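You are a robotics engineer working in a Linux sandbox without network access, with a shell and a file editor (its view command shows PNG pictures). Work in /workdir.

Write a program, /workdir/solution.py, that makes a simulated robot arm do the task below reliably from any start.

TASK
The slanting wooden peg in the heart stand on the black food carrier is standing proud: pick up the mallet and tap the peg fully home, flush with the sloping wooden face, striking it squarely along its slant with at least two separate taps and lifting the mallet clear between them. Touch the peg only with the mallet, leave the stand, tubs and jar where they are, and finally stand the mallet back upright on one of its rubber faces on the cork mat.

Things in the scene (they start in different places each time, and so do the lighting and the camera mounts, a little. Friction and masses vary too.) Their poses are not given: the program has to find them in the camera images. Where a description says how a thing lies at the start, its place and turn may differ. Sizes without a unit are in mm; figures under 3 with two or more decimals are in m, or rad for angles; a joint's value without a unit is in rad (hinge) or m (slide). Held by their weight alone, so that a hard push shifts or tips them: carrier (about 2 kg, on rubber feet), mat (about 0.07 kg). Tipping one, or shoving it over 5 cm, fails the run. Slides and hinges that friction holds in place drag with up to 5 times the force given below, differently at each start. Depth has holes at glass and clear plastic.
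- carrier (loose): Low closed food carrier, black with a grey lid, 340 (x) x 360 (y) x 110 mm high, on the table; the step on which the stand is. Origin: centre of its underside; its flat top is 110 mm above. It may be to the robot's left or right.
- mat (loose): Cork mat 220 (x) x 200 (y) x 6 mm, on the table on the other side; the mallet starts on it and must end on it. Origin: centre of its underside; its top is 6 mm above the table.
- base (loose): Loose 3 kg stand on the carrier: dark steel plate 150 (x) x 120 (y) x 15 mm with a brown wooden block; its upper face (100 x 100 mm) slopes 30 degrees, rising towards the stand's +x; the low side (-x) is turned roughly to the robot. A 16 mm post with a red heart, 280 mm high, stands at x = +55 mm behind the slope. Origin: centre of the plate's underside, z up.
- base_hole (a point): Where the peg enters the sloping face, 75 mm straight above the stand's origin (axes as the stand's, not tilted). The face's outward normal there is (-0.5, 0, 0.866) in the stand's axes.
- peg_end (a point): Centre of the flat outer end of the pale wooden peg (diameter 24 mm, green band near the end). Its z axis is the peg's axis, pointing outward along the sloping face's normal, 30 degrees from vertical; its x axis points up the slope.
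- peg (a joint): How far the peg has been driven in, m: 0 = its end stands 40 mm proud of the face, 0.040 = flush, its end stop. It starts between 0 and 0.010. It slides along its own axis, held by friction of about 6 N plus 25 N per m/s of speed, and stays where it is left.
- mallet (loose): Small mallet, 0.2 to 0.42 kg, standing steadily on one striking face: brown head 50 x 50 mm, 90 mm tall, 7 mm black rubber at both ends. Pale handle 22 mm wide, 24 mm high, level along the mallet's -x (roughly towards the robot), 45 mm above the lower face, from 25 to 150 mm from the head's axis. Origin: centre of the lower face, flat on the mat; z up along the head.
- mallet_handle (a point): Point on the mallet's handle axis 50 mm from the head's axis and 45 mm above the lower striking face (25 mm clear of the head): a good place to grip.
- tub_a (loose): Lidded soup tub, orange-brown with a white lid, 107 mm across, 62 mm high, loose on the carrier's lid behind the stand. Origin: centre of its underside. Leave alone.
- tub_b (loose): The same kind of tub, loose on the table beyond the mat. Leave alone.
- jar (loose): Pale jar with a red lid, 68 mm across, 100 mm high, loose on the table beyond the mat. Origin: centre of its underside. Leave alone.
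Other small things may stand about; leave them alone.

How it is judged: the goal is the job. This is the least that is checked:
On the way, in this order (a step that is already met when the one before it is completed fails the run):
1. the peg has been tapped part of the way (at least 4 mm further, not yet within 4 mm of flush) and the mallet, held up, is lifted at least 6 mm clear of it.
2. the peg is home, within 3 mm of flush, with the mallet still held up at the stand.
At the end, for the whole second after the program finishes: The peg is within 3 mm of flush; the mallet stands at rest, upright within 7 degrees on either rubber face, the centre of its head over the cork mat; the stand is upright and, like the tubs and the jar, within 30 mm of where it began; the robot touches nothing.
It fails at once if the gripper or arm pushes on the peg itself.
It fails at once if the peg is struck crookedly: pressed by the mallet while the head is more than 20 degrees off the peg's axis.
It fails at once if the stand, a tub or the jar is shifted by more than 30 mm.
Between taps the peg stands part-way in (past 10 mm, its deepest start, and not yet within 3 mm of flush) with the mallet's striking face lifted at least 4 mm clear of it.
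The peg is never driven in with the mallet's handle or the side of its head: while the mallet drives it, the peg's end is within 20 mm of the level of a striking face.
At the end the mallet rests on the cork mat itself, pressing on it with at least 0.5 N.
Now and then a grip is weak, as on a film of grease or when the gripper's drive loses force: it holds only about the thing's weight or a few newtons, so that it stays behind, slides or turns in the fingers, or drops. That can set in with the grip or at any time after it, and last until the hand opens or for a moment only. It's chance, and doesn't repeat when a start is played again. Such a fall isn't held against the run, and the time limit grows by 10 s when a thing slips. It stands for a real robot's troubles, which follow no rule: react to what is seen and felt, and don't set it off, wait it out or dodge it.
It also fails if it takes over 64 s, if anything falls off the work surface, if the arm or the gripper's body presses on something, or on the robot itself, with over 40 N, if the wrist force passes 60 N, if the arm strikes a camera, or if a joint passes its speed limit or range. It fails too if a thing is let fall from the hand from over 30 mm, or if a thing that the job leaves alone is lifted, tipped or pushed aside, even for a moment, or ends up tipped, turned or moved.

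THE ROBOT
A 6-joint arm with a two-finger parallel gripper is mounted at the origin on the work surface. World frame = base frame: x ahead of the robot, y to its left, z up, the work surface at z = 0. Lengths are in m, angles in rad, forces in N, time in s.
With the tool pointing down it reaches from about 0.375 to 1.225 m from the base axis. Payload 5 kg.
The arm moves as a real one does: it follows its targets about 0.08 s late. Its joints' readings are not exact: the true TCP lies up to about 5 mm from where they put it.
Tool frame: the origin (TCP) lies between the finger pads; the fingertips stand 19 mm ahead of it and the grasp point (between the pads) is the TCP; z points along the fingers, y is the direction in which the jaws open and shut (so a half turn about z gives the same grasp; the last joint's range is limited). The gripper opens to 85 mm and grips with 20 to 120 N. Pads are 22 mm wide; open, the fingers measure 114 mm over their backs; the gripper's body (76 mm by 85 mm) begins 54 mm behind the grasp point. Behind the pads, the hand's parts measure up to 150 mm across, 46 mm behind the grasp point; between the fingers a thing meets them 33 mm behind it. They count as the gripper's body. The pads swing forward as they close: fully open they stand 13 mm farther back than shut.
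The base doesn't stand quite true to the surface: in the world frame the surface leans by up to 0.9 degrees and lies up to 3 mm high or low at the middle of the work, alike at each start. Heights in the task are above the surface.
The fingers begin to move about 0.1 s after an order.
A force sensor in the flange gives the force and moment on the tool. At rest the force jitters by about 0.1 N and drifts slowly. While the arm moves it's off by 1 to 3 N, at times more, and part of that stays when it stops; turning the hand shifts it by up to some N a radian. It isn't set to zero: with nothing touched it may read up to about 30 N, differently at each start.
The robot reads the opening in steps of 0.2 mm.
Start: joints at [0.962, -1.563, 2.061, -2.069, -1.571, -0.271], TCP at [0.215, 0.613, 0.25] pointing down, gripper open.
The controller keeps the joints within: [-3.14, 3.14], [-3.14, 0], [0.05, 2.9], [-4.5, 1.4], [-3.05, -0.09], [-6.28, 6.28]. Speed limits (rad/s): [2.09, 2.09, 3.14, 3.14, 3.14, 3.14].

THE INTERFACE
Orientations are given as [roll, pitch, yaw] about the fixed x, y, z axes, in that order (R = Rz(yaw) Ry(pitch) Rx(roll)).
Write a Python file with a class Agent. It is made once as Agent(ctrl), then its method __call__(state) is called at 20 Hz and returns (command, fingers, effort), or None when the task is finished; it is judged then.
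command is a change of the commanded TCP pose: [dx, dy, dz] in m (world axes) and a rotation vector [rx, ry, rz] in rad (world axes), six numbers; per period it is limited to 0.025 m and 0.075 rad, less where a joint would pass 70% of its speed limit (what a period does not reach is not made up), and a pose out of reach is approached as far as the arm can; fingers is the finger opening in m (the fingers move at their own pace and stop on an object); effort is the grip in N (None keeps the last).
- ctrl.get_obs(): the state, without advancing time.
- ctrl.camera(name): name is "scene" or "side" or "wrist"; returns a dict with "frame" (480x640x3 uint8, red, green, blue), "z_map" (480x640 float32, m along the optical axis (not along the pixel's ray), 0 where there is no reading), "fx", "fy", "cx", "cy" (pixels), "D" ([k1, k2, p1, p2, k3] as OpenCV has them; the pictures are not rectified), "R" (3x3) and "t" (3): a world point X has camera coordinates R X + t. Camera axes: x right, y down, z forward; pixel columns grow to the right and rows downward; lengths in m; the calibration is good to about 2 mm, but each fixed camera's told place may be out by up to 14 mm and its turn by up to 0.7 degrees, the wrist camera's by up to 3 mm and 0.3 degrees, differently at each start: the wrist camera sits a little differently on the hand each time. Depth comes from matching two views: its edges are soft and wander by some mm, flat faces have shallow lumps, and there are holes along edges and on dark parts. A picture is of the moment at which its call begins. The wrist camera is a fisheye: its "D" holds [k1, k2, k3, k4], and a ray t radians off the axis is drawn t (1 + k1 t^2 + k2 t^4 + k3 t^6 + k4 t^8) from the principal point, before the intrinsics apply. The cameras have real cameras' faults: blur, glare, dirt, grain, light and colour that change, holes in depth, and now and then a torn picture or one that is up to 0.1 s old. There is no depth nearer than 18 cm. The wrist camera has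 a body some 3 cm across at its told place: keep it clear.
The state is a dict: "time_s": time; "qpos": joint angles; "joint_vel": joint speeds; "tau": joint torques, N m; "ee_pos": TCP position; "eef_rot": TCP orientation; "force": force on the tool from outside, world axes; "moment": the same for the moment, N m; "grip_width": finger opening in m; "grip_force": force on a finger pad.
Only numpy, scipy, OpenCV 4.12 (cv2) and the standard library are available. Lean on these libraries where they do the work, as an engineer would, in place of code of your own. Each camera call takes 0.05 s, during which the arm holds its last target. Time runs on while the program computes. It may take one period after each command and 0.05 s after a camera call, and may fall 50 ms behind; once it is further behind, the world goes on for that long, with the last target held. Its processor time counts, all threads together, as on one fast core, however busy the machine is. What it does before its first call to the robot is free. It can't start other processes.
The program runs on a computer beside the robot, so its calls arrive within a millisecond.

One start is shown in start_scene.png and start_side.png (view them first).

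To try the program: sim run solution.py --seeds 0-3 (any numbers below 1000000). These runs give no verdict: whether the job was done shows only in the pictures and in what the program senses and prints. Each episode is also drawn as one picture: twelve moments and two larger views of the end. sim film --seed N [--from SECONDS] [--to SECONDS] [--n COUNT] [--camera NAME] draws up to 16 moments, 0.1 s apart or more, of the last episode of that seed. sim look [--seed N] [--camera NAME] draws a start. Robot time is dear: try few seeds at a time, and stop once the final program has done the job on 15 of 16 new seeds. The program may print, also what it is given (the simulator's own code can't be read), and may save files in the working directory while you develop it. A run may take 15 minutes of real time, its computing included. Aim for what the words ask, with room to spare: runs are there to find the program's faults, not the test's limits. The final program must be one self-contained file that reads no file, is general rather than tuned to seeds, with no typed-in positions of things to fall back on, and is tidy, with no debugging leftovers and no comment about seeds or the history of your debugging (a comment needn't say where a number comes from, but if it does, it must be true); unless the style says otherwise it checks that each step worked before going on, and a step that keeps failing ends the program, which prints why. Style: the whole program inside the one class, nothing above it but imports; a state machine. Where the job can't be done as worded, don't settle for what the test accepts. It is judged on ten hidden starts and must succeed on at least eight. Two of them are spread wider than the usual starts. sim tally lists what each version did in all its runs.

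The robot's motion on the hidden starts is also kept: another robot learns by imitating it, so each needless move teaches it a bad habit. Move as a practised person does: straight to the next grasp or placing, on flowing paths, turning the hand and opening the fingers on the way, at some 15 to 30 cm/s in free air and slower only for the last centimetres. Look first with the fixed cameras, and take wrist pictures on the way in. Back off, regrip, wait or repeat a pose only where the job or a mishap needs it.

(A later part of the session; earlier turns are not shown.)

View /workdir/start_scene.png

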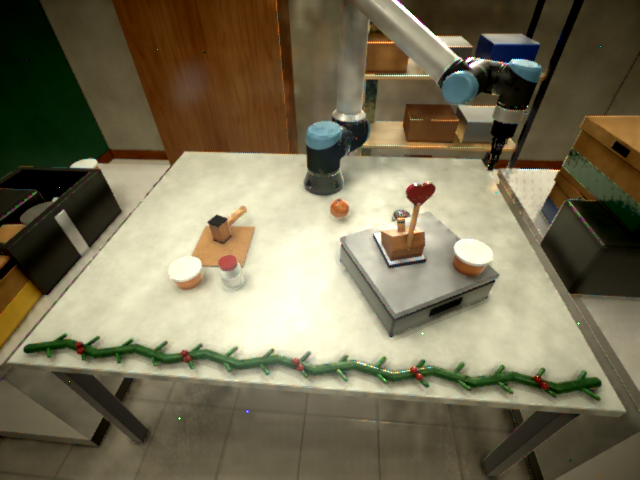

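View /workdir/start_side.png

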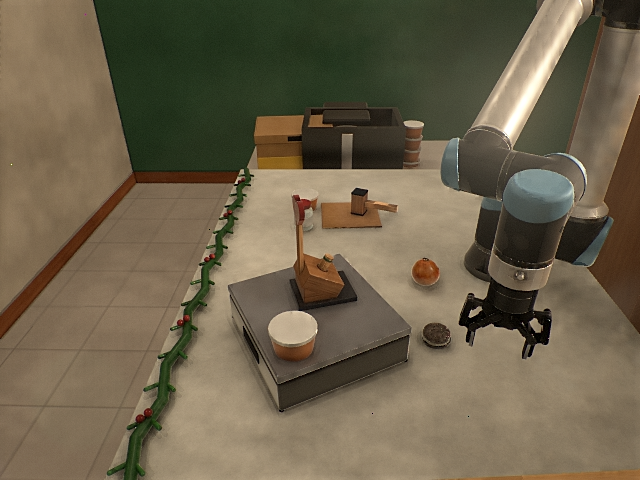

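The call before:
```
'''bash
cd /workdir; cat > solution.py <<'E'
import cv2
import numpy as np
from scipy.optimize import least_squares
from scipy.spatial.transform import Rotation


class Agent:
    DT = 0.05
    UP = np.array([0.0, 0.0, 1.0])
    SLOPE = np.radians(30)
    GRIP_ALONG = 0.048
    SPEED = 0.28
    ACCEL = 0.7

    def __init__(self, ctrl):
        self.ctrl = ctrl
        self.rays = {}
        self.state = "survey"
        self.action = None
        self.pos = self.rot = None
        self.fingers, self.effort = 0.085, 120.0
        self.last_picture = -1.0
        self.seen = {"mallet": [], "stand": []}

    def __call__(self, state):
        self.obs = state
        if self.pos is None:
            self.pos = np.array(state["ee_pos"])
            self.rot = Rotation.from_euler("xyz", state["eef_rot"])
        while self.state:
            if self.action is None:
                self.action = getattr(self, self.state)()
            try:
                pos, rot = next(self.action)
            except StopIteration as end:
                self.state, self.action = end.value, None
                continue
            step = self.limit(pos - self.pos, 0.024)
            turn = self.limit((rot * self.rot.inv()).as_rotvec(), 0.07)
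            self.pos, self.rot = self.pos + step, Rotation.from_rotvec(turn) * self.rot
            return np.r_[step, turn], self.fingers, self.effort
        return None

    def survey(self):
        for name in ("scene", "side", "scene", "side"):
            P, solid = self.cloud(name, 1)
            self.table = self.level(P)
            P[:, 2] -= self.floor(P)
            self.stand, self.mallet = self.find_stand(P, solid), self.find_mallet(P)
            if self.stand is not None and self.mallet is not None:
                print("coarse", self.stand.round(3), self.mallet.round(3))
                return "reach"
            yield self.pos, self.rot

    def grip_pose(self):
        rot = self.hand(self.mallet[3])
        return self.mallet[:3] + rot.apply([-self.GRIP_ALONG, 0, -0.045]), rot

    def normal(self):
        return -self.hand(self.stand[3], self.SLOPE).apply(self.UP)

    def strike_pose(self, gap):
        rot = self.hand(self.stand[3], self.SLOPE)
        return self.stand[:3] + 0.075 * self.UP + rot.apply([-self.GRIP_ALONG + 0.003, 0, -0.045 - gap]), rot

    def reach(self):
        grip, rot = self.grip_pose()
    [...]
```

```text
seed 1: ran (18.5 s, 0.1 s of it while the program computed)
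  peaks (forces smoothed over 0.04 s; joint_speed as a share of its limit): {'wrist_N': 10.23, 'joint_speed': 0.49}
  printed:
    coarse [ 0.551 -0.429  0.11   0.064] [0.638 0.349 0.006 0.061]
    mallet 1.4 [0.6219 0.3514 0.003  0.1014] 0.99
    mallet 1.65 [0.6213 0.3509 0.003  0.0929] 0.99
    mallet 1.9 [0.6206 0.356  0.0032 0.0869] 0.99
    mallet 2.15 [0.6197 0.3547 0.0035 0.1434] 1.0
    stand 5.9 0.41 [ 0.5403 -0.4237  0.1051  0.0997] 0.9 175 9 0.0259
    stand 6.15 0.34 [ 0.5407 -0.4241  0.105   0.0922] 0.94 247 8 0.03
    stand 6.4 0.28 [ 0.5412 -0.4233  0.1051  0.101 ] 0.93 377 11 0.0304
    stand 6.65 0.22 [ 0.5416 -0.4234  0.1053  0.0913] 0.97 552 16 0.0305
    stand 6.9 0.16 [ 0.5421 -0.4237  0.1056  0.0936] 0.96 393 26 0.0304
    stand 7.15 0.12 [ 0.5424 -0.4295  0.1063  0.1832] 1.0 0 0 nan
    stand 7.4 0.1 [ 0.5455 -0.4361  0.1053  0.3267] 1.0 0 0 nan
    stand 7.65 0.1 [ 0.5456 -0.4358  0.1053  0.3299] 1.0 0 0 nan
    stand 7.9 0.09 [ 0.5427 -0.4233  0.1061  0.1036] 1.0 129 0 nan
    stand [ 0.5421 -0.4234  0.1056  0.0936] 0.03041295363946906
    stand 11.5 0.09 [ 0.5454 -0.4247  0.1059  0.1177] 1.0 259 0 nan
    stand 11.75 0.11 [ 0.5472 -0.4305  0.1052  0.2319] 1.0 47 0 nan
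    stand 12.0 0.14 [ 0.5458 -0.4259  0.106   0.1301] 0.98 83 0 nan
    stand 12.25 0.19 [ 0.5457 -0.4247  0.1056  0.1122] 0.98 629 23 0.0014
    stand 12.5 0.24 [ 0.5456 -0.4235  0.1055  0.0971] 0.97 611 18 0.0012
    stand 12.75 0.3 [ 0.5442 -0.4242  0.1051  0.0949] 0.97 410 9 0.0003
    stand 13.0 0.36 [ 0.5445 -0.4245  0.1051  0.1068] 0.94 282 8 0.0007
seed 1 drawn, picture: /workdir/pics/film_14_1.png
1 run
0.00 reach    [0.2154 0.6133 0.2503] gap  145.7 cmd  144.6 F[0. 0. 0.] M[ 0.   -0.08  0.08] w85.5 g0 cpu98
0.15 reach    [0.2158 0.613  0.2504] gap  145.6 cmd  143.5 F[ 1.1 -2.6  0.1] M[ 0.29 -0.    0.08] w85.5 g0 cpu1
0.20 reach    [0.2181 0.6111 0.2509] gap  144.9 cmd  142.1 F[ 0.5 -0.8 -0. ] M[ 0.1  -0.06  0.09] w85.5 g0 cpu1
0.25 reach    [0.2217 0.6085 0.2517] gap  143.9 cmd  140.3 F[ 1.  -0.4  1.1] M[ 0.13 -0.04  0.08] w79.9 g0 cpu0
0.30 reach    [0.2264 0.6049 0.2527] gap  142.6 cmd  138.1 F[ 0.6 -1.4 -0.1] M[ 0.14 -0.04  0.08] w73.2 g0 cpu0
0.35 reach    [0.2323 0.6004 0.2541] gap  140.9 cmd  135.5 F[ 0.3 -1.8 -0.5] M[ 0.16 -0.05  0.08] w66.3 g0 cpu1
0.40 reach    [0.2396 0.5949 0.2557] gap  138.8 cmd  132.5 F[ 0.2 -1.  -1.1] M[ 0.16 -0.03  0.08] w60.6 g0 cpu1
0.45 reach    [0.2483 0.5884 0.2576] gap  136.4 cmd  129.4 F[ 0.1 -2.3  0.1] M[ 0.15 -0.04  0.08] w59.9 g0 cpu1
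0.50 reach    [0.2583 0.5808 0.2599] gap  133.6 cmd  126.4 F[ 1.7 -1.9 -1. ] M[ 0.09 -0.06  0.08] w59.9 g0 cpu0
0.55 reach    [0.269  0.5727 0.2623] gap  130.6 cmd  123.3 F[ 2.3 -0.8 -1.2] M[ 0.03 -0.08  0.08] w59.9 g0 cpu1
0.60 reach    [0.28   0.5645 0.2648] gap  127.5 cmd  120.2 F[ 0.4 -0.9  0. ] M[ 0.01 -0.08  0.09] w59.9 g0 cpu1
0.65 reach    [0.291  0.5561 0.2673] gap  124.5 cmd  116.9 F[-0.2 -0.6  1.8] M[ 0.01 -0.08  0.09] w59.9 g0 cpu1
0.70 reach    [0.302  0.5478 0.2697] gap  121.4 cmd  113.4 F[-0.5 -0.1  1.8] M[ 0.01 -0.09  0.09] w59.9 g0 cpu1
0.75 reach    [0.313  0.5395 0.272 ] gap  118.1 cmd  109.5 F[ 0.3 -0.7  2.7] M[ 0.01 -0.09  0.09] w59.9 g0 cpu1
0.80 reach    [0.3241 0.5311 0.2741] gap  114.7 cmd  105.4 F[-2.1 -0.8 -0.5] M[ 0.01 -0.08  0.09] w59.9 g0 cpu1
0.85 reach    [0.3351 0.5227 0.2759] gap  111.0 cmd  101.0 F[-2.5 -1.5  0.6] M[ 0.01 -0.08  0.1 ] w59.9 g0 cpu1
0.90 reach    [0.3462 0.5143 0.2774] gap  107.0 cmd   96.4 F[-1.1 -1.5 -0.1] M[ 0.01 -0.07  0.09] w59.9 g0 cpu1
0.95 reach    [0.3573 0.5059 0.2786] gap  102.7 cmd   91.5 F[-1.5 -1.  -0.1] M[ 0.01 -0.09  0.1 ] w59.9 g0 cpu1
1.00 reach    [0.3685 0.4974 0.2794] gap   98.2 cmd   86.3 F[-2.5 -0.7 -1.9] M[ 0.01 -0.08  0.1 ] w59.9 g0 cpu1
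1.05 reach    [0.3796 0.489  0.2799] gap   93.3 cmd   80.8 F[-3.8 -2.2 -2. ] M[ 0.   -0.09  0.11] w59.9 g0 cpu1
1.10 reach    [0.3908 0.4806 0.2802] gap   88.3 cmd   75.0 F[-4.  -2.7 -0. ] M[-0.   -0.09  0.11] w59.9 g0 cpu1
1.15 reach    [0.4019 0.4721 0.2801] gap   82.9 cmd   69.0 F[-5.3 -1.7  1.9] M[-0.   -0.1   0.11] w59.9 g0 cpu0
1.20 reach    [0.4131 0.4636 0.2797] gap   77.2 cmd   62.8 F[-3.2 -1.3  0.7] M[-0.01 -0.09  0.12] w59.9 g0 cpu0
1.25 reach    [0.4242 0.4552 0.279 ] gap   71.4 cmd   56.3 F[-3.4 -1.5 -0.4] M[-0.   -0.08  0.12] w59.9 g0 cpu0
1.30 reach    [0.4354 0.4468 0.278 ] gap   65.2 cmd   49.5 F[-4.6 -1.7 -2.6] M[-0.02 -0.08  0.12] w59.9 g0 cpu0
1.35 reach    [0.4465 0.4383 0.2767] gap   58.8 cmd   42.5 F[-4.4 -1.3 -1.1] M[-0.01 -0.08  0.12] w59.9 g0 cpu0
1.40 reach    [0.4575 0.4299 0.275 ] gap   52.1 cmd   31.0 F[-3.  -1.3  0.5] M[-0.01 -0.09  0.13] w59.9 g0 cpu25
1.50 reach    [0.4734 0.4176 0.272 ] gap   41.9 cmd   24.1 F[-8.2 -7.2 -1.4] M[ 0.86 -0.53  0.11] w59.9 g0 cpu1
1.55 reach    [0.4832 0.4091 0.2693] gap   35.0 cmd   16.5 F[-3.9 -1.2 -0.9] M[-0.14  0.07  0.13] w59.9 g0 cpu1
1.60 reach    [0.4927 0.3999 0.2653] gap   27.1 cmd    8.1 F[-5.3 -3.1  1.6] M[-0.11 -0.04  0.14] w59.9 g0 cpu1
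1.65 reach    [0.5012 0.3916 0.2609] gap   19.3 cmd   -8.4 F[-6.3 -3.2  0.3] M[-0.04 -0.12  0.14] w59.9 g0 cpu21
1.75 reach    [0.5137 0.3801 0.2536] gap    7.1 cmd  -19.2 F[-11.1  -6.8  -2.6] M[ 0.74 -0.76  0.12] w59.9 g0 cpu0
1.80 reach    [0.5238 0.3727 0.2478] gap   -2.7 cmd  -31.0 F[-6.2 -1.7 -3.3] M[-0.12  0.04  0.15] w59.9 g0 cpu1
1.85 reach    [0.5338 0.3648 0.2397] gap  -14.5 cmd  -43.7 F[-4.5 -0.3 -4.1] M[-0.16  0.01  0.14] w59.9 g0 cpu1
1.90 reach    [0.5425 0.3583 0.2307] gap  -26.4 cmd  -66.5 F[-5.2 -0.3 -2.7] M[-0.14 -0.01  0.14] w59.9 g0 cpu20
2.00 reach    [0.553  0.3508 0.215 ] gap  -45.0 cmd  -79.3 F[-9.6 -2.2 -6.2] M[ 0.19 -0.54  0.13] w59.9 g0 cpu1
2.05 reach    [0.5594 0.3485 0.2031] gap  -58.4 cmd  -91.4 F[-4.6  0.6 -1.8] M[-0.21  0.22  0.15] w59.9 g0 cpu1
2.10 reach    [0.5632 0.3468 0.1879] gap  -73.5 cmd -102.9 F[-5.5  0.3  1.2] M[-0.15  0.03  0.15] w59.9 g0 cpu1
2.15 reach    [0.5653 0.3463 0.1739] gap  -86.6 cmd -121.2 F[-5.6 -2.   1.2] M[-0.06 -0.05  0.14] w59.9 g0 cpu21
2.25 reach    [0.5672 0.3464 0.1549] gap -104.0 cmd -130.8 F[-6.4 -0.3 -5.1] M[-0.06 -0.3   0.14] w59.9 g0 cpu1
2.30 reach    [0.5696 0.3477 0.1438] gap -114.8 cmd -139.9 F[-3.7 -0.8 -0.7] M[-0.02  0.08  0.14] w59.9 g0 cpu1
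2.35 reach    [0.5704 0.3483 0.1309] gap -126.4 cmd -148.3 F[-6.2 -0.9  0.4] M[-0.01 -0.08  0.13] w59.9 g0 cpu1
2.40 reach    [0.571  0.3489 0.1199] gap -136.3 cmd -156.0 F[-6.   0.6 -1. ] M[-0.01 -0.08  0.13] w59.9 g0 cpu1
2.45 reach    [0.5717 0.3494 0.1102] gap -145.0 cmd -163.1 F[-6.6  0.8 -0.1] M[-0.01 -0.07  0.14] w59.9 g0 cpu1
2.50 reach    [0.5723 0.3497 0.1013] gap -153.0 cmd -169.6 F[-5.5 -1.   0. ] M[-0.02 -0.06  0.14] w59.9 g0 cpu1
2.55 reach    [0.5726 0.3499 0.093 ] gap -160.4 cmd -175.4 F[-6.4 -0.7  1.1] M[-0.02 -0.06  0.14] w59.9 g0 cpu1
2.60 reach    [0.5728 0.35   0.0854] gap -167.1 cmd -180.6 F[-6.8 -1.1 -0.2] M[-0.01 -0.07  0.14] w59.9 g0 cpu1
2.65 reach    [0.5728 0.3501 0.0784] gap -173.1 cmd -185.3 F[-6.  -0.6 -0.7] M[-0.02 -0.07  0.14] w59.9 g0 cpu1
2.70 reach    [0.5727 0.3501 0.0721] gap -178.6 cmd -189.4 F[-6.4  0.7 -0.6] M[-0.02 -0.08  0.14] w59.9 g0 cpu0
2.75 reach    [0.5727 0.3502 0.0665] gap -183.4 cmd -192.8 F[-6.5  0.1 -1. ] M[-0.03 -0.09  0.14] w59.9 g0 cpu1
2.80 reach    [0.5727 0.3502 0.0615] gap -187.8 cmd -195.7 F[-6.7 -0.1 -0.7] M[-0.02 -0.09  0.13] w59.9 g0 cpu0
2.85 reach    [0.5727 0.3502 0.0572] gap -191.5 cmd -197.8 F[-6.  -0.1  0.2] M[-0.02 -0.08  0.14] w59.9 g0 cpu1
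2.90 reach    [0.5727 0.3502 0.0537] gap -194.5 cmd -199.3 F[-6.9 -0.5  0.3] M[-0.02 -0.09  0.14] w59.9 g0 cpu1
2.95 grasp    [0.5727 0.3502 0.0508] gap -197.0 cmd -199.3 F[-7.3 -0.1  0.3] M[-0.03 -0.08  0.14] w59.9 g0 cpu0
3.00 grasp    [0.5727 0.3502 0.0489] gap -198.6 cmd -199.3 F[-7.1 -0.1  0.7] M[-0.02 -0.09  0.15] w59.9 g0 cpu0
3.05 grasp    [0.5726 0.3502 0.0481] gap -199.3 cmd -199.3 F[-6.5 -0.   0.3] M[-0.02 -0.08  0.14] w59.9 g0 cpu0
3.10 grasp    [0.5727 0.3502 0.0481] gap -199.4 cmd -199.3 F[-6.5 -0.4 -0.2] M[-0.02 -0.07  0.14] w54.2 g0 cpu0
3.15 grasp    [0.5728 0.3502 0.0481] gap -199.4 cmd -199.3 F[-6.2 -0.4 -0.3] M[-0.01 -0.08  0.13] w46.8 g0 cpu1
3.20 grasp    [0.5728 0.3502 0.0482] gap -199.3 cmd -199.3 F[-6.1 -0.5 -0.2] M[-0.02 -0.07  0.14] w39.3 g0 cpu0
3.25 grasp    [0.5728 0.3502 0.0482] gap -199.3 cmd -199.3 F[-6.1 -0.4 -0.1] M[-0.02 -0.07  0.14] w31.7 g0 cpu0
3.30 grasp    [0.5728 0.3502 0.0482] gap -199.3 cmd -199.3 F[-7.2  1.4 -0.9] M[-0.39 -0.24  0.16] w24.3 g1 cpu0
3.35 grasp    [0.573  0.3503 0.0484] gap -199.2 cmd -199.3 F[-7.5 -0.2 -5.4] M[ 0.06 -0.2   0.09] w20.4 g116 cpu0
3.40 grasp    [0.573  0.3503 0.0485] gap -199.2 cmd -199.3 F[-7.1 -0.3 -4.1] M[-0.03 -0.2   0.1 ] w20.4 g116 cpu0
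3.45 grasp    [0.573  0.3503 0.0485] gap -199.2 cmd -199.3 F[-7.2 -0.5 -3.9] M[-0.04 -0.18  0.1 ] w20.4 g116 cpu0
3.50 grasp    [0.573  0.3503 0.0485] gap -199.2 cmd -199.3 F[-7.  -0.4 -3.9] M[-0.05 -0.19  0.1 ] w20.4 g116 cpu0
3.55 carry    [0.573  0.3503 0.0485] gap -199.2 cmd -197.8 F[-6.9 -0.4 -4. ] M[-0.04 -0.18  0.11] w20.4 g116 cpu2
3.60 carry    [0.573  0.3503 0.0486] gap -199.1 cmd -194.8 F[-5.3 -0.7  1.5] M[0.1  0.18 0.13] w20.4 g116 cpu0
3.65 carry    [0.5726 0.3502 0.0494] gap -198.1 cmd -190.2 F[-6.6 -0.3  5.4] M[-0.03 -0.26  0.14] w20.4 g116 cpu1
3.70 carry    [0.5723 0.3501 0.052 ] gap -195.8 cmd -184.1 F[-6.8  0.1  5.7] M[-0.02 -0.25  0.14] w20.4 g116 cpu1
3.75 carry    [0.5723 0.35   0.0564] gap -191.9 cmd -176.6 F[-4.9 -0.4  5. ] M[-0.02 -0.23  0.14] w20.4 g116 cpu1
3.80 carry    [0.5723 0.35   0.0627] gap -186.5 cmd -167.5 F[-5.5  0.   4.7] M[-0.02 -0.22  0.13] w20.4 g116 cpu0
3.85 carry    [0.5723 0.35   0.0707] gap -179.5 cmd -156.9 F[-5.8 -0.8  5.9] M[-0.02 -0.22  0.14] w20.4 g116 cpu1
3.90 carry    [0.5723 0.3501 0.0805] gap -171.1 cmd -144.7 F[-7.7 -0.5  5.5] M[-0.01 -0.22  0.14] w20.4 g116 cpu1
3.95 carry    [0.5723 0.3501 0.0921] gap -161.1 cmd -132.6 F[-8.6  0.2  8.1] M[-0.02 -0.22  0.13] w20.4 g116 cpu1
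4.00 carry    [0.5724 0.3501 0.1053] gap -149.7 cmd -120.5 F[-7.1 -0.8  5.1] M[-0.01 -0.23  0.14] w20.4 g116 cpu1
4.05 carry    [0.5725 0.3501 0.1193] gap -137.6 cmd -108.4 F[-5.9 -1.8  2.9] M[-0.   -0.2   0.14] w20.4 g116 cpu1
4.10 carry    [0.5726 0.3502 0.1334] gap -125.5 cmd  -96.2 F[-7.  -0.6  3.5] M[-0.01 -0.2   0.14] w20.4 g116 cpu1
4.15 carry    [0.5727 0.3502 0.1475] gap -113.3 cmd  -84.1 F[-5.8  0.5  2.5] M[-0.01 -0.2   0.13] w20.4 g116 cpu1
4.20 carry    [0.5727 0.3502 0.1615] gap -101.1 cmd  -71.9 F[-6.8  0.4  3.2] M[-0.01 -0.21  0.14] w20.4 g116 cpu0
4.25 carry    [0.5727 0.3501 0.1755] gap  -89.0 cmd  -59.6 F[-6.3  1.   4. ] M[ 0.05 -0.19  0.13] w20.4 g116 cpu1
4.30 carry    [0.5726 0.3496 0.1895] gap  -76.8 cmd  -47.4 F[-4.7 -0.9  3.6] M[ 0.1  -0.19  0.14] w20.4 g116 cpu1
4.35 carry    [0.5723 0.3483 0.2035] gap  -64.6 cmd  -35.2 F[-5.1 -0.3  2. ] M[ 0.11 -0.21  0.13] w20.4 g116 cpu1
4.40 carry    [0.5718 0.346  0.2173] gap  -52.3 cmd  -23.3 F[-6.5 -1.9  1. ] M[ 0.14 -0.21  0.14] w20.4 g116 cpu1
4.45 carry    [0.5711 0.3426 0.2308] gap  -40.1 cmd  -12.0 F[-6.6 -1.5  1.8] M[ 0.17 -0.2   0.13] w20.4 g116 cpu0
4.50 carry    [0.57   0.3378 0.2439] gap  -28.1 cmd   -1.6 F[-6.  -2.7  1.3] M[ 0.2  -0.2   0.14] w20.4 g116 cpu1
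4.55 carry    [0.5686 0.3313 0.2561] gap  -16.6 cmd    7.2 F[-3.7 -1.6  0.9] M[ 0.22 -0.22  0.12] w20.4 g116 cpu0
4.60 carry    [0.5668 0.323  0.2672] gap   -5.8 cmd   14.1 F[-4.6 -1.   0.2] M[ 0.24 -0.22  0.13] w20.4 g116 cpu1
4.65 carry    [0.5646 0.3129 0.2764] gap    3.5 cmd   19.7 F[-4.5 -0.2  0.7] M[ 0.2  -0.24  0.13] w20.4 g116 cpu0
4.70 carry    [0.562  0.3012 0.2833] gap   11.2 cmd   24.5 F[-5.1  0.8  3. ] M[ 0.11 -0.29  0.13] w20.4 g116 cpu1
4.75 carry    [0.5592 0.2885 0.2884] gap   17.4 cmd   28.7 F[-5.7 -0.9  1.1] M[ 0.06 -0.34  0.14] w20.4 g116 cpu1
4.80 carry    [0.5562 0.2754 0.2921] gap   22.6 cmd   32.2 F[-6.9 -0.4  1.4] M[ 0.02 -0.38  0.13] w20.4 g116 cpu0
4.85 carry    [0.5532 0.262  0.2949] gap   27.0 cmd   35.3 F[-5.8 -0.9  1.9] M[ 0.02 -0.41  0.14] w20.4 g116 cpu1
4.90 carry    [0.5501 0.2485 0.297 ] gap   30.7 cmd   38.2 F[-7.1 -0.8  2.6] M[ 0.01 -0.44  0.13] w20.4 g116 cpu1
4.95 carry    [0.547  0.2349 0.2985] gap   34.0 cmd   40.9 F[-8.6  0.7  2.8] M[ 0.01 -0.47  0.14] w20.4 g116 cpu1
5.00 carry    [0.544  0.2213 0.2997] gap   37.0 cmd   43.3 F[-8.2  0.4  1.2] M[-0.   -0.49  0.14] w20.4 g116 cpu1
5.05 carry    [0.5409 0.2076 0.3006] gap   39.7 cmd   45.8 F[-9.1 -0.2  2.6] M[ 0.   -0.53  0.14] w20.4 g116 cpu1
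5.10 carry    [0.5379 0.194  0.3013] gap   42.3 cmd   47.9 F[-7.2 -1.3  2.8] M[ 0.01 -0.55  0.14] w20.4 g116 cpu1
5.15 carry    [0.5348 0.1804 0.3018] gap   44.7 cmd   50.0 F[-7.1  0.4  1.8] M[ 0.   -0.58  0.15] w20.4 g116 cpu1
5.20 carry    [0.5317 0.1667 0.3021] gap   46.9 cmd   52.1 F[-8.  -0.7  2.1] M[-0.   -0.61  0.14] w20.4 g116 cpu1
5.25 carry    [0.5287 0.153  0.3023] gap   49.0 cmd   54.2 F[-7.9 -1.6  5. ] M[ 0.   -0.65  0.14] w20.4 g116 cpu1
5.30 carry    [0.5256 0.1394 0.3024] gap   51.1 cmd   56.3 F[-8.2  0.5  1.7] M[-0.   -0.68  0.14] w20.4 g116 cpu1
5.35 carry    [0.5226 0.1257 0.3026] gap   53.2 cmd   58.3 F[-8.4  1.4  2.1] M[ 0.01 -0.71  0.15] w20.4 g116 cpu1
5.40 carry    [0.5196 0.1121 0.3028] gap   55.3 cmd   60.4 F[-8.9  0.5  3.6] M[ 0.   -0.74  0.14] w20.4 g116 cpu1
5.45 carry    [0.5166 0.0984 0.3029] gap   57.4 cmd   62.4 F[-7.2 -0.5  3.2] M[-0.   -0.78  0.15] w20.4 g116 cpu1
5.50 carry    [0.5136 0.0847 0.3031] gap   59.4 cmd   64.5 F[-8.3  0.5  2. ] M[ 0.   -0.82  0.15] w20.4 g116 cpu1
5.55 carry    [0.5107 0.071  0.3033] gap   61.5 cmd   66.5 F[-6.3  0.2  1.5] M[ 0.01 -0.86  0.15] w20.4 g116 cpu1
5.60 carry    [0.5078 0.0574 0.3034] gap   63.5 cmd   68.4 F[-8.1 -1.8  3.2] M[ 0.01 -0.88  0.14] w20.4 g116 cpu1
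5.65 carry    [0.505  0.0437 0.3036] gap   65.5 cmd   70.3 F[-7.1 -0.6  3.9] M[ 0.01 -0.92  0.15] w20.4 g116 cpu1
5.70 carry    [0.5023 0.03   0.3038] gap   67.4 cmd   72.2 F[-9.5 -0.1  3. ] M[ 0.01 -0.95  0.15] w20.4 g116 cpu1
5.75 carry    [0.4996 0.0162 0.304 ] gap   69.4 cmd   74.1 F[-8.3 -3.3  2.9] M[ 0.   -0.98  0.15] w20.4 g116 cpu1
5.80 carry    [0.497  0.0025 0.3041] gap   71.3 cmd   75.8 F[-8.2 -0.7  2.5] M[ 0.   -1.02  0.15] w20.4 g116 cpu1
5.85 carry    [ 0.4944 -0.0113  0.3043] gap   73.1 cmd   77.5 F[-8.8 -0.6  2.1] M[ 0.01 -1.05  0.15] w20.4 g116 cpu1
5.90 carry    [ 0.492  -0.025   0.3045] gap   66.9 cmd   73.1 F[-10.   -1.4   1.8] M[ 0.01 -1.09  0.15] w20.4 g116 cpu20
6.00 carry    [ 0.4885 -0.0452  0.3046] gap   69.8 cmd   74.9 F[-6.5 -8.   1. ] M[ 1.43 -0.59  0.1 ] w20.4 g116 cpu1
6.05 carry    [ 0.4852 -0.0595  0.3042] gap   71.8 cmd   76.7 F[-7.3  2.1  0.1] M[-0.13 -1.1   0.16] w20.4 g116 cpu1
6.10 carry    [ 0.4816 -0.0748  0.3037] gap   73.9 cmd   78.4 F[-9.5 -0.4  1. ] M[-0.13 -1.27  0.16] w20.4 g116 cpu1
6.15 carry    [ 0.4783 -0.089   0.3031] gap   76.4 cmd   81.8 F[-8.7 -0.9  2.1] M[-0.03 -1.29  0.15] w20.4 g116 cpu17
6.25 carry    [ 0.4745 -0.1092  0.3026] gap   78.9 cmd   83.3 F[ -6.  -10.9   0.8] M[ 1.48 -0.9   0.09] w20.4 g116 cpu1
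< truncated lines 146-217 >
...2.5 F[-8.7  0.5 -0. ] M[-0.02 -1.62  0.16] w20.4 g117 cpu0
10.35 tap      [ 0.4672 -0.4304  0.2207] gap   27.3 cmd   17.9 F[-9.2  0.3 -0.5] M[-0.03 -1.61  0.17] w20.4 g117 cpu0
10.40 tap      [ 0.469  -0.4302  0.2177] gap   23.8 cmd   13.2 F[-9.5 -0.1  0.2] M[-0.03 -1.61  0.17] w20.4 g117 cpu0
10.45 tap      [ 0.4711 -0.43    0.214 ] gap   19.5 cmd    8.7 F[-9.  -0.3 -1.1] M[-0.02 -1.62  0.15] w20.4 g116 cpu0
10.50 tap      [ 0.4733 -0.4298  0.2099] gap   14.9 cmd    4.7 F[-9.2 -0.   1. ] M[-0.01 -1.62  0.15] w20.4 g116 cpu0
10.55 tap      [ 0.4756 -0.4295  0.2059] gap   10.3 cmd    1.6 F[-17.3  -0.3 -10.9] M[ 0.2  -3.08  0.15] w20.4 g118 cpu0
10.60 tap      [ 0.4777 -0.4296  0.2027] gap    6.5 cmd   -0.3 F[ -8.1  -2.4 -11.8] M[ 0.76 -0.84  0.05] w20.4 g118 cpu0
10.65 tap      [ 0.4794 -0.4295  0.2   ] gap    3.2 cmd   -1.0 F[ -9.9  -3.  -11.6] M[ 0.94 -1.1   0.03] w20.4 g118 cpu0
10.70 tap      [ 0.4806 -0.4293  0.198 ] gap    0.9 cmd   -1.0 F[ -9.4  -2.4 -11.7] M[ 0.76 -0.96  0.05] w20.4 g118 cpu0
10.75 tap      [ 0.4812 -0.4293  0.1969] gap   -0.3 cmd   -1.0 F[ -9.1  -2.8 -10.7] M[ 0.74 -0.91  0.06] w20.4 g118 cpu0
10.80 tap      [ 0.4814 -0.4293  0.1966] gap   -0.7 cmd    0.1 F[ -9.4  -3.  -11.2] M[ 0.85 -0.95  0.04] w20.4 g118 cpu0
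10.85 tap      [ 0.4814 -0.4293  0.1966] gap   -0.7 cmd    3.1 F[-7.6 -2.6 -8.2] M[ 0.68 -0.54  0.07] w20.4 g118 cpu1
10.90 tap      [ 0.4809 -0.4292  0.1971] gap    0.0 cmd    7.6 F[-9.2 -0.   1.3] M[-0.08 -1.62  0.16] w20.4 g116 cpu0
10.95 tap      [ 0.4796 -0.429   0.1987] gap    2.0 cmd   12.4 F[-9.2 -0.9  1.5] M[ 0.01 -1.68  0.17] w20.4 g116 cpu0
11.00 tap      [ 0.4777 -0.4291  0.2018] gap    5.6 cmd   16.9 F[-9.8  0.6  1.1] M[-0.02 -1.64  0.17] w20.4 g116 cpu0
11.05 tap      [ 0.4755 -0.4294  0.2057] gap   10.2 cmd   19.9 F[-10.1  -0.3  -0.6] M[-0.02 -1.63  0.15] w20.4 g116 cpu0
11.10 tap      [ 0.4734 -0.4297  0.2097] gap   14.7 cmd   21.0 F[-9.9 -0.1 -0.6] M[-0.02 -1.61  0.16] w20.4 g116 cpu0
11.15 bring_ba [ 0.4717 -0.4299  0.2129] gap   18.3 cmd   26.1 F[-9.7 -0.1 -0. ] M[-0.03 -1.6   0.16] w20.4 g117 cpu9
11.25 bring_ba [ 0.4702 -0.4301  0.2155] gap   21.3 cmd   30.8 F[-9.4 -0.1  2.8] M[-0.04 -1.65  0.16] w20.4 g116 cpu1
11.30 bring_ba [ 0.4685 -0.43    0.2178] gap   24.2 cmd   37.3 F[-10.3  -1.1   1.4] M[ 0.01 -1.67  0.16] w20.4 g116 cpu1
11.35 bring_ba [ 0.4662 -0.4302  0.2218] gap   28.7 cmd   45.5 F[-9.3 -1.4  2.1] M[-0.03 -1.63  0.16] w20.4 g116 cpu1
11.40 bring_ba [ 0.4633 -0.4305  0.2269] gap   34.6 cmd   55.5 F[-9.9  0.1  3.7] M[-0.02 -1.64  0.17] w20.4 g116 cpu1
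11.45 bring_ba [ 0.4595 -0.4308  0.2334] gap   42.1 cmd   67.2 F[-10.1   0.5   2.8] M[-0.02 -1.64  0.16] w20.4 g116 cpu1
11.50 bring_ba [ 0.4549 -0.4313  0.2414] gap   51.4 cmd   87.4 F[-10.5   0.1   2.5] M[-0.02 -1.64  0.16] w20.4 g116 cpu16
11.60 bring_ba [ 0.4471 -0.4316  0.2561] gap   68.1 cmd   94.2 F[-12.2   5.8   7.7] M[-1.06 -1.84  0.2 ] w20.4 g116 cpu1
11.65 bring_ba [ 0.4408 -0.4251  0.2662] gap   79.6 cmd   98.1 F[-11.4   4.   -2.2] M[-0.44 -1.78  0.19] w20.4 g117 cpu1
11.70 bring_ba [ 0.4362 -0.4151  0.2764] gap   90.2 cmd   99.8 F[-11.4   1.6  -2. ] M[-0.29 -1.57  0.17] w20.4 g117 cpu1
11.75 bring_ba [ 0.4337 -0.4028  0.2826] gap   96.3 cmd  100.9 F[-9.4  1.8 -2.4] M[-0.15 -1.59  0.16] w20.4 g117 cpu18
11.85 bring_ba [ 0.4321 -0.3827  0.2869] gap   99.9 cmd  100.9 F[-12.7   9.6  -0.8] M[-1.59 -2.05  0.24] w20.4 g117 cpu1
11.90 bring_ba [ 0.4319 -0.3681  0.2884] gap  100.6 cmd  100.5 F[-8.3 -1.7 -2.7] M[ 0.08 -1.49  0.16] w20.4 g117 cpu1
11.95 bring_ba [ 0.4321 -0.3521  0.2895] gap  100.7 cmd  100.0 F[-8.1 -0.4 -0.2] M[ 0.16 -1.57  0.15] w20.4 g116 cpu1
12.00 bring_ba [ 0.4324 -0.3374  0.2902] gap  100.4 cmd   98.8 F[-8.7  1.4  2.2] M[ 0.03 -1.58  0.16] w20.4 g116 cpu16
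12.10 bring_ba [ 0.4331 -0.3167  0.2909] gap   99.7 cmd   97.9 F[-11.7   8.4   3.4] M[-1.56 -1.99  0.23] w20.4 g117 cpu1
12.15 bring_ba [ 0.4338 -0.3022  0.2913] gap   99.1 cmd   97.0 F[-9.1 -1.   1.4] M[ 0.06 -1.42  0.16] w20.4 g117 cpu1
12.20 bring_ba [ 0.4345 -0.2862  0.2913] gap   98.0 cmd   96.0 F[-8.9 -2.2 -0.5] M[ 0.15 -1.51  0.16] w20.4 g116 cpu1
12.25 bring_ba [ 0.4352 -0.2716  0.2914] gap   97.0 cmd   94.2 F[-9.8 -1.4  0.5] M[ 0.03 -1.5   0.17] w20.4 g116 cpu16
12.35 bring_ba [ 0.4363 -0.251   0.2916] gap   95.7 cmd   93.1 F[-11.6   9.8   1.8] M[-1.56 -1.88  0.24] w20.4 g117 cpu1
12.40 bring_ba [ 0.4371 -0.2364  0.2916] gap   94.6 cmd   92.0 F[-7.5  0.5 -0.6] M[ 0.07 -1.34  0.16] w20.4 g117 cpu1
12.45 bring_ba [ 0.438  -0.2205  0.2914] gap   93.3 cmd   90.9 F[-8.5 -1.3  0.7] M[ 0.15 -1.41  0.14] w20.4 g116 cpu1
12.50 bring_ba [ 0.4388 -0.206   0.2914] gap   92.2 cmd   88.9 F[-9.7 -0.6 -1.6] M[ 0.04 -1.39  0.16] w20.4 g117 cpu18
12.60 bring_ba [ 0.4401 -0.1853  0.2913] gap   90.5 cmd   87.7 F[-11.6   8.4   0. ] M[-1.54 -1.75  0.23] w20.4 g117 cpu1
12.65 bring_ba [ 0.4412 -0.1707  0.2913] gap   89.3 cmd   86.5 F[-7.5 -0.5 -0.2] M[ 0.08 -1.24  0.15] w20.4 g117 cpu1
12.70 bring_ba [ 0.4422 -0.1549  0.2912] gap   87.9 cmd   85.2 F[-8.6 -0.6 -1.8] M[ 0.13 -1.28  0.15] w20.4 g116 cpu0
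12.75 bring_ba [ 0.4433 -0.1403  0.2911] gap   86.7 cmd   82.9 F[-9.7  1.3 -0.8] M[ 0.04 -1.27  0.15] w20.4 g117 cpu18
12.85 bring_ba [ 0.4449 -0.1197  0.2911] gap   84.9 cmd   81.5 F[-11.4   8.8   1. ] M[-1.49 -1.64  0.22] w20.4 g117 cpu1
12.90 bring_ba [ 0.4464 -0.1051  0.291 ] gap   83.4 cmd   79.9 F[-5.5 -0.9  2.1] M[ 0.09 -1.15  0.15] w20.4 g117 cpu0
12.95 bring_ba [ 0.4481 -0.0894  0.291 ] gap   81.7 cmd   78.3 F[-6.9 -1.5  0.3] M[ 0.14 -1.14  0.16] w20.4 g116 cpu0
13.00 bring_ba [ 0.4497 -0.0749  0.2909] gap   80.2 cmd   75.2 F[-8.7  1.2 -0.1] M[ 0.04 -1.13  0.16] w20.4 g117 cpu17
13.10 bring_ba [ 0.4524 -0.0544  0.2909] gap   77.9 cmd   73.1 F[-12.3   7.    0.5] M[-1.4  -1.56  0.21] w20.4 g117 cpu1
13.15 bring_ba [ 0.4549 -0.0401  0.2908] gap   75.9 cmd   70.9 F[-8.2 -2.6  0.4] M[ 0.07 -1.05  0.15] w20.4 g117 cpu1
13.20 bring_ba [ 0.4578 -0.0248  0.2908] gap   73.7 cmd   68.5 F[-8.  -1.3  0.4] M[ 0.13 -0.99  0.14] w20.4 g117 cpu1
13.25 bring_ba [ 0.4609 -0.0105  0.2908] gap   71.6 cmd   66.1 F[-6.4 -2.   1.9] M[ 0.04 -0.99  0.14] w20.4 g117 cpu1
13.30 bring_ba [0.4641 0.0033 0.2908] gap   69.3 cmd   63.6 F[-6.9 -1.6  1.9] M[ 0.01 -0.96  0.15] w20.4 g117 cpu0
13.35 bring_ba [0.4675 0.0169 0.2907] gap   66.9 cmd   61.1 F[-7.5  0.5  3.2] M[ 0.   -0.92  0.15] w20.4 g117 cpu1
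13.40 bring_ba [0.4711 0.0304 0.2907] gap   64.4 cmd   58.4 F[-8.5  0.5  2.7] M[-0.01 -0.88  0.15] w20.4 g117 cpu1
13.45 bring_ba [0.4748 0.0439 0.2907] gap   61.9 cmd   55.8 F[-9.3  1.8  1.4] M[-0.01 -0.86  0.14] w20.4 g117 cpu1
13.50 bring_ba [0.4787 0.0573 0.2906] gap   59.3 cmd   53.1 F[-9.1 -0.4  2.1] M[-0.02 -0.81  0.15] w20.4 g117 cpu1
13.55 bring_ba [0.4827 0.0707 0.2906] gap   56.7 cmd   50.4 F[-8.1 -0.6  0.9] M[-0.   -0.78  0.15] w20.4 g117 cpu1
13.60 bring_ba [0.4868 0.0841 0.2906] gap   54.0 cmd   47.6 F[-8.6  1.4  2.8] M[-0.01 -0.74  0.15] w20.4 g117 cpu1
13.65 bring_ba [0.4909 0.0975 0.2905] gap   51.3 cmd   44.8 F[-6.7  0.2  3.6] M[-0.01 -0.71  0.15] w20.4 g117 cpu1
13.70 bring_ba [0.4951 0.1108 0.2905] gap   48.6 cmd   42.1 F[-8.3  0.7  4.3] M[-0.02 -0.68  0.15] w20.4 g117 cpu1
13.75 bring_ba [0.4993 0.1242 0.2905] gap   45.8 cmd   39.2 F[-5.8  1.   2.1] M[-0.02 -0.65  0.15] w20.4 g117 cpu1
13.80 bring_ba [0.5036 0.1375 0.2904] gap   43.0 cmd   36.4 F[-7.3  2.   3.2] M[-0.02 -0.62  0.15] w20.4 g117 cpu0
13.85 bring_ba [0.5079 0.1508 0.2904] gap   40.2 cmd   33.5 F[-6.6 -0.5  5. ] M[-0.01 -0.57  0.14] w20.4 g117 cpu1
13.90 bring_ba [0.5122 0.1641 0.2903] gap   37.4 cmd   30.4 F[-6.3  0.6  2.6] M[-0.01 -0.55  0.14] w20.4 g117 cpu1
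13.95 bring_ba [0.5166 0.1774 0.2902] gap   34.5 cmd   27.2 F[-8.3 -1.   2.8] M[-0.01 -0.51  0.15] w20.4 g117 cpu1
14.00 bring_ba [0.5209 0.1907 0.2899] gap   31.5 cmd   23.7 F[-7.4  0.8  2.7] M[-0.01 -0.49  0.14] w20.4 g117 cpu1
14.05 bring_ba [0.5252 0.204  0.2895] gap   28.3 cmd   20.2 F[-6.9  1.6  1.2] M[-0.02 -0.46  0.15] w20.4 g117 cpu1
14.10 bring_ba [0.5296 0.2173 0.2888] gap   25.0 cmd   16.1 F[-6.9 -0.3  2. ] M[-0.02 -0.43  0.15] w20.4 g117 cpu1
14.15 bring_ba [0.5339 0.2306 0.2879] gap   21.4 cmd   11.9 F[-5.1  0.1  1.8] M[-0.01 -0.4   0.15] w20.4 g117 cpu2
14.20 bring_ba [0.5382 0.2438 0.2867] gap   17.6 cmd    6.8 F[-6.   0.4  0.3] M[-0.01 -0.38  0.14] w20.4 g117 cpu1
14.25 bring_ba [0.5425 0.2571 0.2851] gap   13.4 cmd    1.1 F[-7.   1.2 -0.4] M[ 0.   -0.35  0.15] w20.4 g117 cpu1
14.30 bring_ba [0.5469 0.2702 0.2828] gap    8.7 cmd   -5.5 F[-6.4 -0.1  2. ] M[ 0.   -0.32  0.15] w20.4 g117 cpu1
14.35 bring_ba [0.5511 0.2831 0.2796] gap    3.2 cmd  -13.5 F[-6.9 -0.1  1.4] M[ 0.02 -0.3   0.14] w20.4 g117 cpu1
14.40 bring_ba [0.5552 0.2958 0.2753] gap   -3.1 cmd  -23.3 F[-6.3 -1.   0.5] M[ 0.06 -0.26  0.14] w20.4 g117 cpu1
14.45 bring_ba [0.5592 0.3078 0.2696] gap  -10.6 cmd  -34.4 F[-7.7 -3.1  1.9] M[ 0.14 -0.2   0.14] w20.4 g117 cpu1
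14.50 bring_ba [0.5628 0.3186 0.2619] gap  -19.6 cmd  -46.3 F[-6.9 -3.5  3.4] M[ 0.19 -0.16  0.13] w20.4 g117 cpu0
14.55 bring_ba [0.5658 0.3277 0.2519] gap  -30.2 cmd  -58.6 F[-6.6 -2.5  1.8] M[ 0.21 -0.14  0.13] w20.4 g117 cpu1
14.60 bring_ba [0.5681 0.3351 0.2403] gap  -41.7 cmd  -71.0 F[-5.  -2.3  3. ] M[ 0.19 -0.15  0.13] w20.4 g117 cpu1
14.65 bring_ba [0.5698 0.3407 0.2276] gap  -53.9 cmd  -83.4 F[-5.9 -0.6  2.3] M[ 0.16 -0.16  0.13] w20.4 g117 cpu1
14.70 bring_ba [0.571  0.3447 0.2141] gap  -66.3 cmd  -95.4 F[-5.1 -0.9  3.1] M[ 0.15 -0.18  0.14] w20.4 g117 cpu1
14.75 bring_ba [0.5719 0.3475 0.2004] gap  -78.7 cmd -106.8 F[-5.2 -0.9  3.9] M[ 0.13 -0.15  0.14] w20.4 g117 cpu1
14.80 bring_ba [0.5724 0.3491 0.1868] gap  -90.9 cmd -117.5 F[-5.  -0.4  3.4] M[ 0.1  -0.16  0.13] w20.4 g117 cpu1
14.85 bring_ba [0.5726 0.3497 0.1735] gap -102.5 cmd -127.7 F[-6.1 -0.8  1.5] M[ 0.05 -0.19  0.14] w20.4 g117 cpu1
14.90 bring_ba [0.5725 0.3499 0.1608] gap -113.5 cmd -137.3 F[-6.1  1.   3.2] M[ 0.   -0.21  0.13] w20.4 g117 cpu1
14.95 bring_ba [0.5725 0.3499 0.1487] gap -123.9 cmd -146.4 F[-7.6  0.8  4.4] M[-0.01 -0.22  0.14] w20.4 g117 cpu1
15.00 bring_ba [0.5725 0.3499 0.1374] gap -133.7 cmd -154.9 F[-5.7  1.   1.9] M[-0.02 -0.23  0.15] w20.4 g117 cpu1
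15.05 bring_ba [0.5725 0.3499 0.1267] gap -143.0 cmd -162.8 F[-6.3 -0.5  3.1] M[-0.01 -0.22  0.13] w20.4 g117 cpu1
15.10 bring_ba [0.5724 0.3498 0.1166] gap -151.7 cmd -170.2 F[-7.2  1.   2.9] M[-0.02 -0.21  0.14] w20.4 g117 cpu1
15.15 bring_ba [0.5724 0.3498 0.1072] gap -159.8 cmd -177.0 F[-6.7  0.8  3.8] M[-0.02 -0.22  0.15] w20.4 g117 cpu1
15.20 bring_ba [0.5724 0.3498 0.0984] gap -167.4 cmd -183.2 F[-7.   0.7  5.1] M[-0.02 -0.23  0.13] w20.4 g117 cpu1
15.25 bring_ba [0.5724 0.3498 0.0903] gap -174.4 cmd -188.9 F[-6.7 -0.3  4. ] M[-0.02 -0.22  0.14] w20.4 g117 cpu1
15.30 bring_ba [0.5725 0.3498 0.0829] gap -180.9 cmd -194.0 F[-6.9 -1.2  4.3] M[-0.02 -0.22  0.14] w20.4 g117 cpu1
15.35 bring_ba [0.5724 0.3498 0.0761] gap -186.8 cmd -198.4 F[-5.7  0.6  3.4] M[-0.02 -0.22  0.14] w20.4 g117 cpu0
15.40 bring_ba [0.5724 0.3498 0.07  ] gap -192.0 cmd -202.3 F[-5.8  0.   2.9] M[-0.01 -0.22  0.14] w20.4 g117 cpu1
15.45 bring_ba [0.5724 0.3498 0.0646] gap -196.7 cmd -205.6 F[-7.1 -0.1  3.1] M[-0.01 -0.21  0.14] w20.4 g117 cpu1
15.50 bring_ba [0.5724 0.3498 0.0598] gap -200.8 cmd -208.2 F[-6.  -0.2  3.8] M[-0.03 -0.22  0.14] w20.4 g117 cpu1
15.55 bring_ba [0.5724 0.3498 0.0558] gap -204.3 cmd -210.2 F[-6.9 -0.5  3.5] M[-0.02 -0.22  0.14] w20.4 g117 cpu1
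15.60 bring_ba [0.5724 0.3498 0.0524] gap -207.2 cmd -211.1 F[-7.   0.   3.8] M[-0.02 -0.22  0.14] w20.4 g117 cpu1
15.65 bring_ba [0.5724 0.3498 0.0499] gap -209.4 cmd -211.1 F[-6.9 -0.3  4.1] M[-0.02 -0.22  0.15] w20.4 g117 cpu0
15.70 bring_ba [0.5724 0.3498 0.0484] gap -210.7 cmd -211.1 F[-11.9   1.3 -11.5] M[-0.27 -1.18  0.2 ] w20.4 g119 cpu0
15.75 bring_ba [0.5728 0.3499 0.0484] gap -211.0 cmd -211.1 F[-9.5  0.1 -8.5] M[-0.22 -0.76  0.21] w20.4 g119 cpu0
15.80 bring_ba [0.573  0.35   0.0484] gap -211.0 cmd -211.1 F[-9.   0.4 -6.7] M[-0.23 -0.7   0.21] w20.4 g118 cpu0
15.85 bring_ba [0.573  0.35   0.0484] gap -211.0 cmd -211.1 F[-8.4  0.2 -5.8] M[-0.19 -0.54  0.2 ] w20.4 g118 cpu0
15.90 bring_ba [0.573  0.35   0.0485] gap -211.0 cmd -211.1 F[-8.1  0.3 -5. ] M[-0.17 -0.45  0.19] w20.4 g118 cpu0
15.95 bring_ba [0.5728 0.35   0.0483] gap -211.0 cmd -211.1 F[-6.6 -0.3 -0.2] M[-0.01 -0.09  0.14] w26.4 g0 cpu0
16.00 bring_ba [0.5728 0.3499 0.0482] gap -211.1 cmd -211.1 F[-6.7 -0.2 -0.2] M[-0.02 -0.09  0.15] w33.7 g0 cpu0
16.05 bring_ba [0.5728 0.3499 0.0482] gap -211.1 cmd -211.1 F[-6.6 -0.4 -0.3] M[-0.02 -0.09  0.14] w41.2 g0 cpu0
16.10 bring_ba [0.5728 0.3499 0.0482] gap -211.1 cmd -211.1 F[-6.5 -0.3 -0.4] M[-0.01 -0.08  0.14] w48.6 g0 cpu0
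16.15 bring_ba [0.5728 0.3499 0.0482] gap -211.1 cmd -211.1 F[-6.5 -0.4 -0.3] M[-0.02 -0.08  0.14] w56.0 g0 cpu0
16.20 bring_ba [0.5728 0.3499 0.0482] gap -211.1 cmd -209.6 F[-6.8 -0.3 -0.1] M[-0.01 -0.08  0.14] w59.8 g0 cpu1
16.25 bring_ba [0.5727 0.3499 0.0483] gap -210.9 cmd -206.6 F[-6.7 -0.4  0.9] M[-0.03 -0.09  0.14] w59.9 g0 cpu1
16.30 bring_ba [0.5726 0.3499 0.0495] gap -209.9 cmd -202.0 F[-6.5 -0.9  1. ] M[-0.02 -0.09  0.14] w59.9 g0 cpu1
16.35 bring_ba [0.5725 0.3498 0.0522] gap -207.5 cmd -196.0 F[-7.1  0.1  1.3] M[-0.03 -0.09  0.14] w59.9 g0 cpu1
16.40 bring_ba [0.5725 0.3498 0.0567] gap -203.6 cmd -188.4 F[-6.4 -0.6  1.2] M[-0.03 -0.09  0.14] w59.9 g0 cpu1
16.45 bring_ba [0.5725 0.3498 0.0629] gap -198.2 cmd -179.9 F[-6.3 -0.7  1.7] M[-0.02 -0.09  0.14] w59.9 g0 cpu1
16.50 bring_ba [0.5725 0.3498 0.071 ] gap -191.3 cmd -172.1 F[-7.   0.2  1.5] M[-0.02 -0.09  0.14] w59.9 g0 cpu0
16.55 bring_ba [0.5726 0.3499 0.0802] gap -183.3 cmd -164.7 F[-6.8  0.   1.1] M[-0.02 -0.09  0.14] w59.9 g0 cpu1
16.60 bring_ba [0.5728 0.3499 0.0896] gap -175.3 cmd -158.0 F[-6.6 -0.3  0.4] M[-0.01 -0.07  0.13] w59.9 g0 cpu1
16.65 bring_ba [0.5729 0.35   0.0984] gap -167.7 cmd -151.8 F[-6.6  0.1 -0.5] M[-0.01 -0.08  0.14] w59.9 g0 cpu1
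16.70 bring_ba [0.5729 0.35   0.1065] gap -160.6 cmd -146.2 F[-6.  -0.5 -0.1] M[-0.02 -0.09  0.14] w59.9 g0 cpu1
16.75 bring_ba [0.5729 0.35   0.114 ] gap -154.2 cmd -141.2 F[-7.  -0.8 -0.9] M[-0.02 -0.09  0.14] w59.9 g0 cpu1
16.80 bring_ba [0.5729 0.35   0.1207] gap -148.4 cmd -136.8 F[-6.3 -0.4 -0.2] M[-0.01 -0.09  0.15] w59.9 g0 cpu1
16.85 bring_ba [0.5729 0.35   0.1268] gap -143.1 cmd -133.0 F[-5.7 -0.2  0.6] M[-0.02 -0.08  0.13] w59.9 g0 cpu1
16.90 bring_ba [0.5729 0.35   0.1321] gap -138.5 cmd -129.7 F[-5.7  0.2 -0. ] M[-0.01 -0.08  0.14] w59.9 g0 cpu1
16.95 bring_ba [0.5729 0.35   0.1368] gap -134.4 cmd -127.2 F[-6.5 -0.  -1.5] M[-0.02 -0.09  0.14] w59.9 g0 cpu1
17.00 bring_ba [0.5729 0.35   0.1408] gap -131.0 cmd -125.3 F[-6.4 -0.2 -0.9] M[-0.02 -0.09  0.14] w59.9 g0 cpu1
17.05 bring_ba [0.5729 0.35   0.1441] gap -128.1 cmd -124.5 F[-6.2 -0.3 -0.3] M[-0.01 -0.09  0.14] w59.9 g0 cpu0
17.10 None     [0.5729 0.35   0.1465] gap -126.0 cmd -124.5 F[-6.5 -0.5 -0.4] M[-0.01 -0.1   0.14] w59.9 g0 cpu6
```

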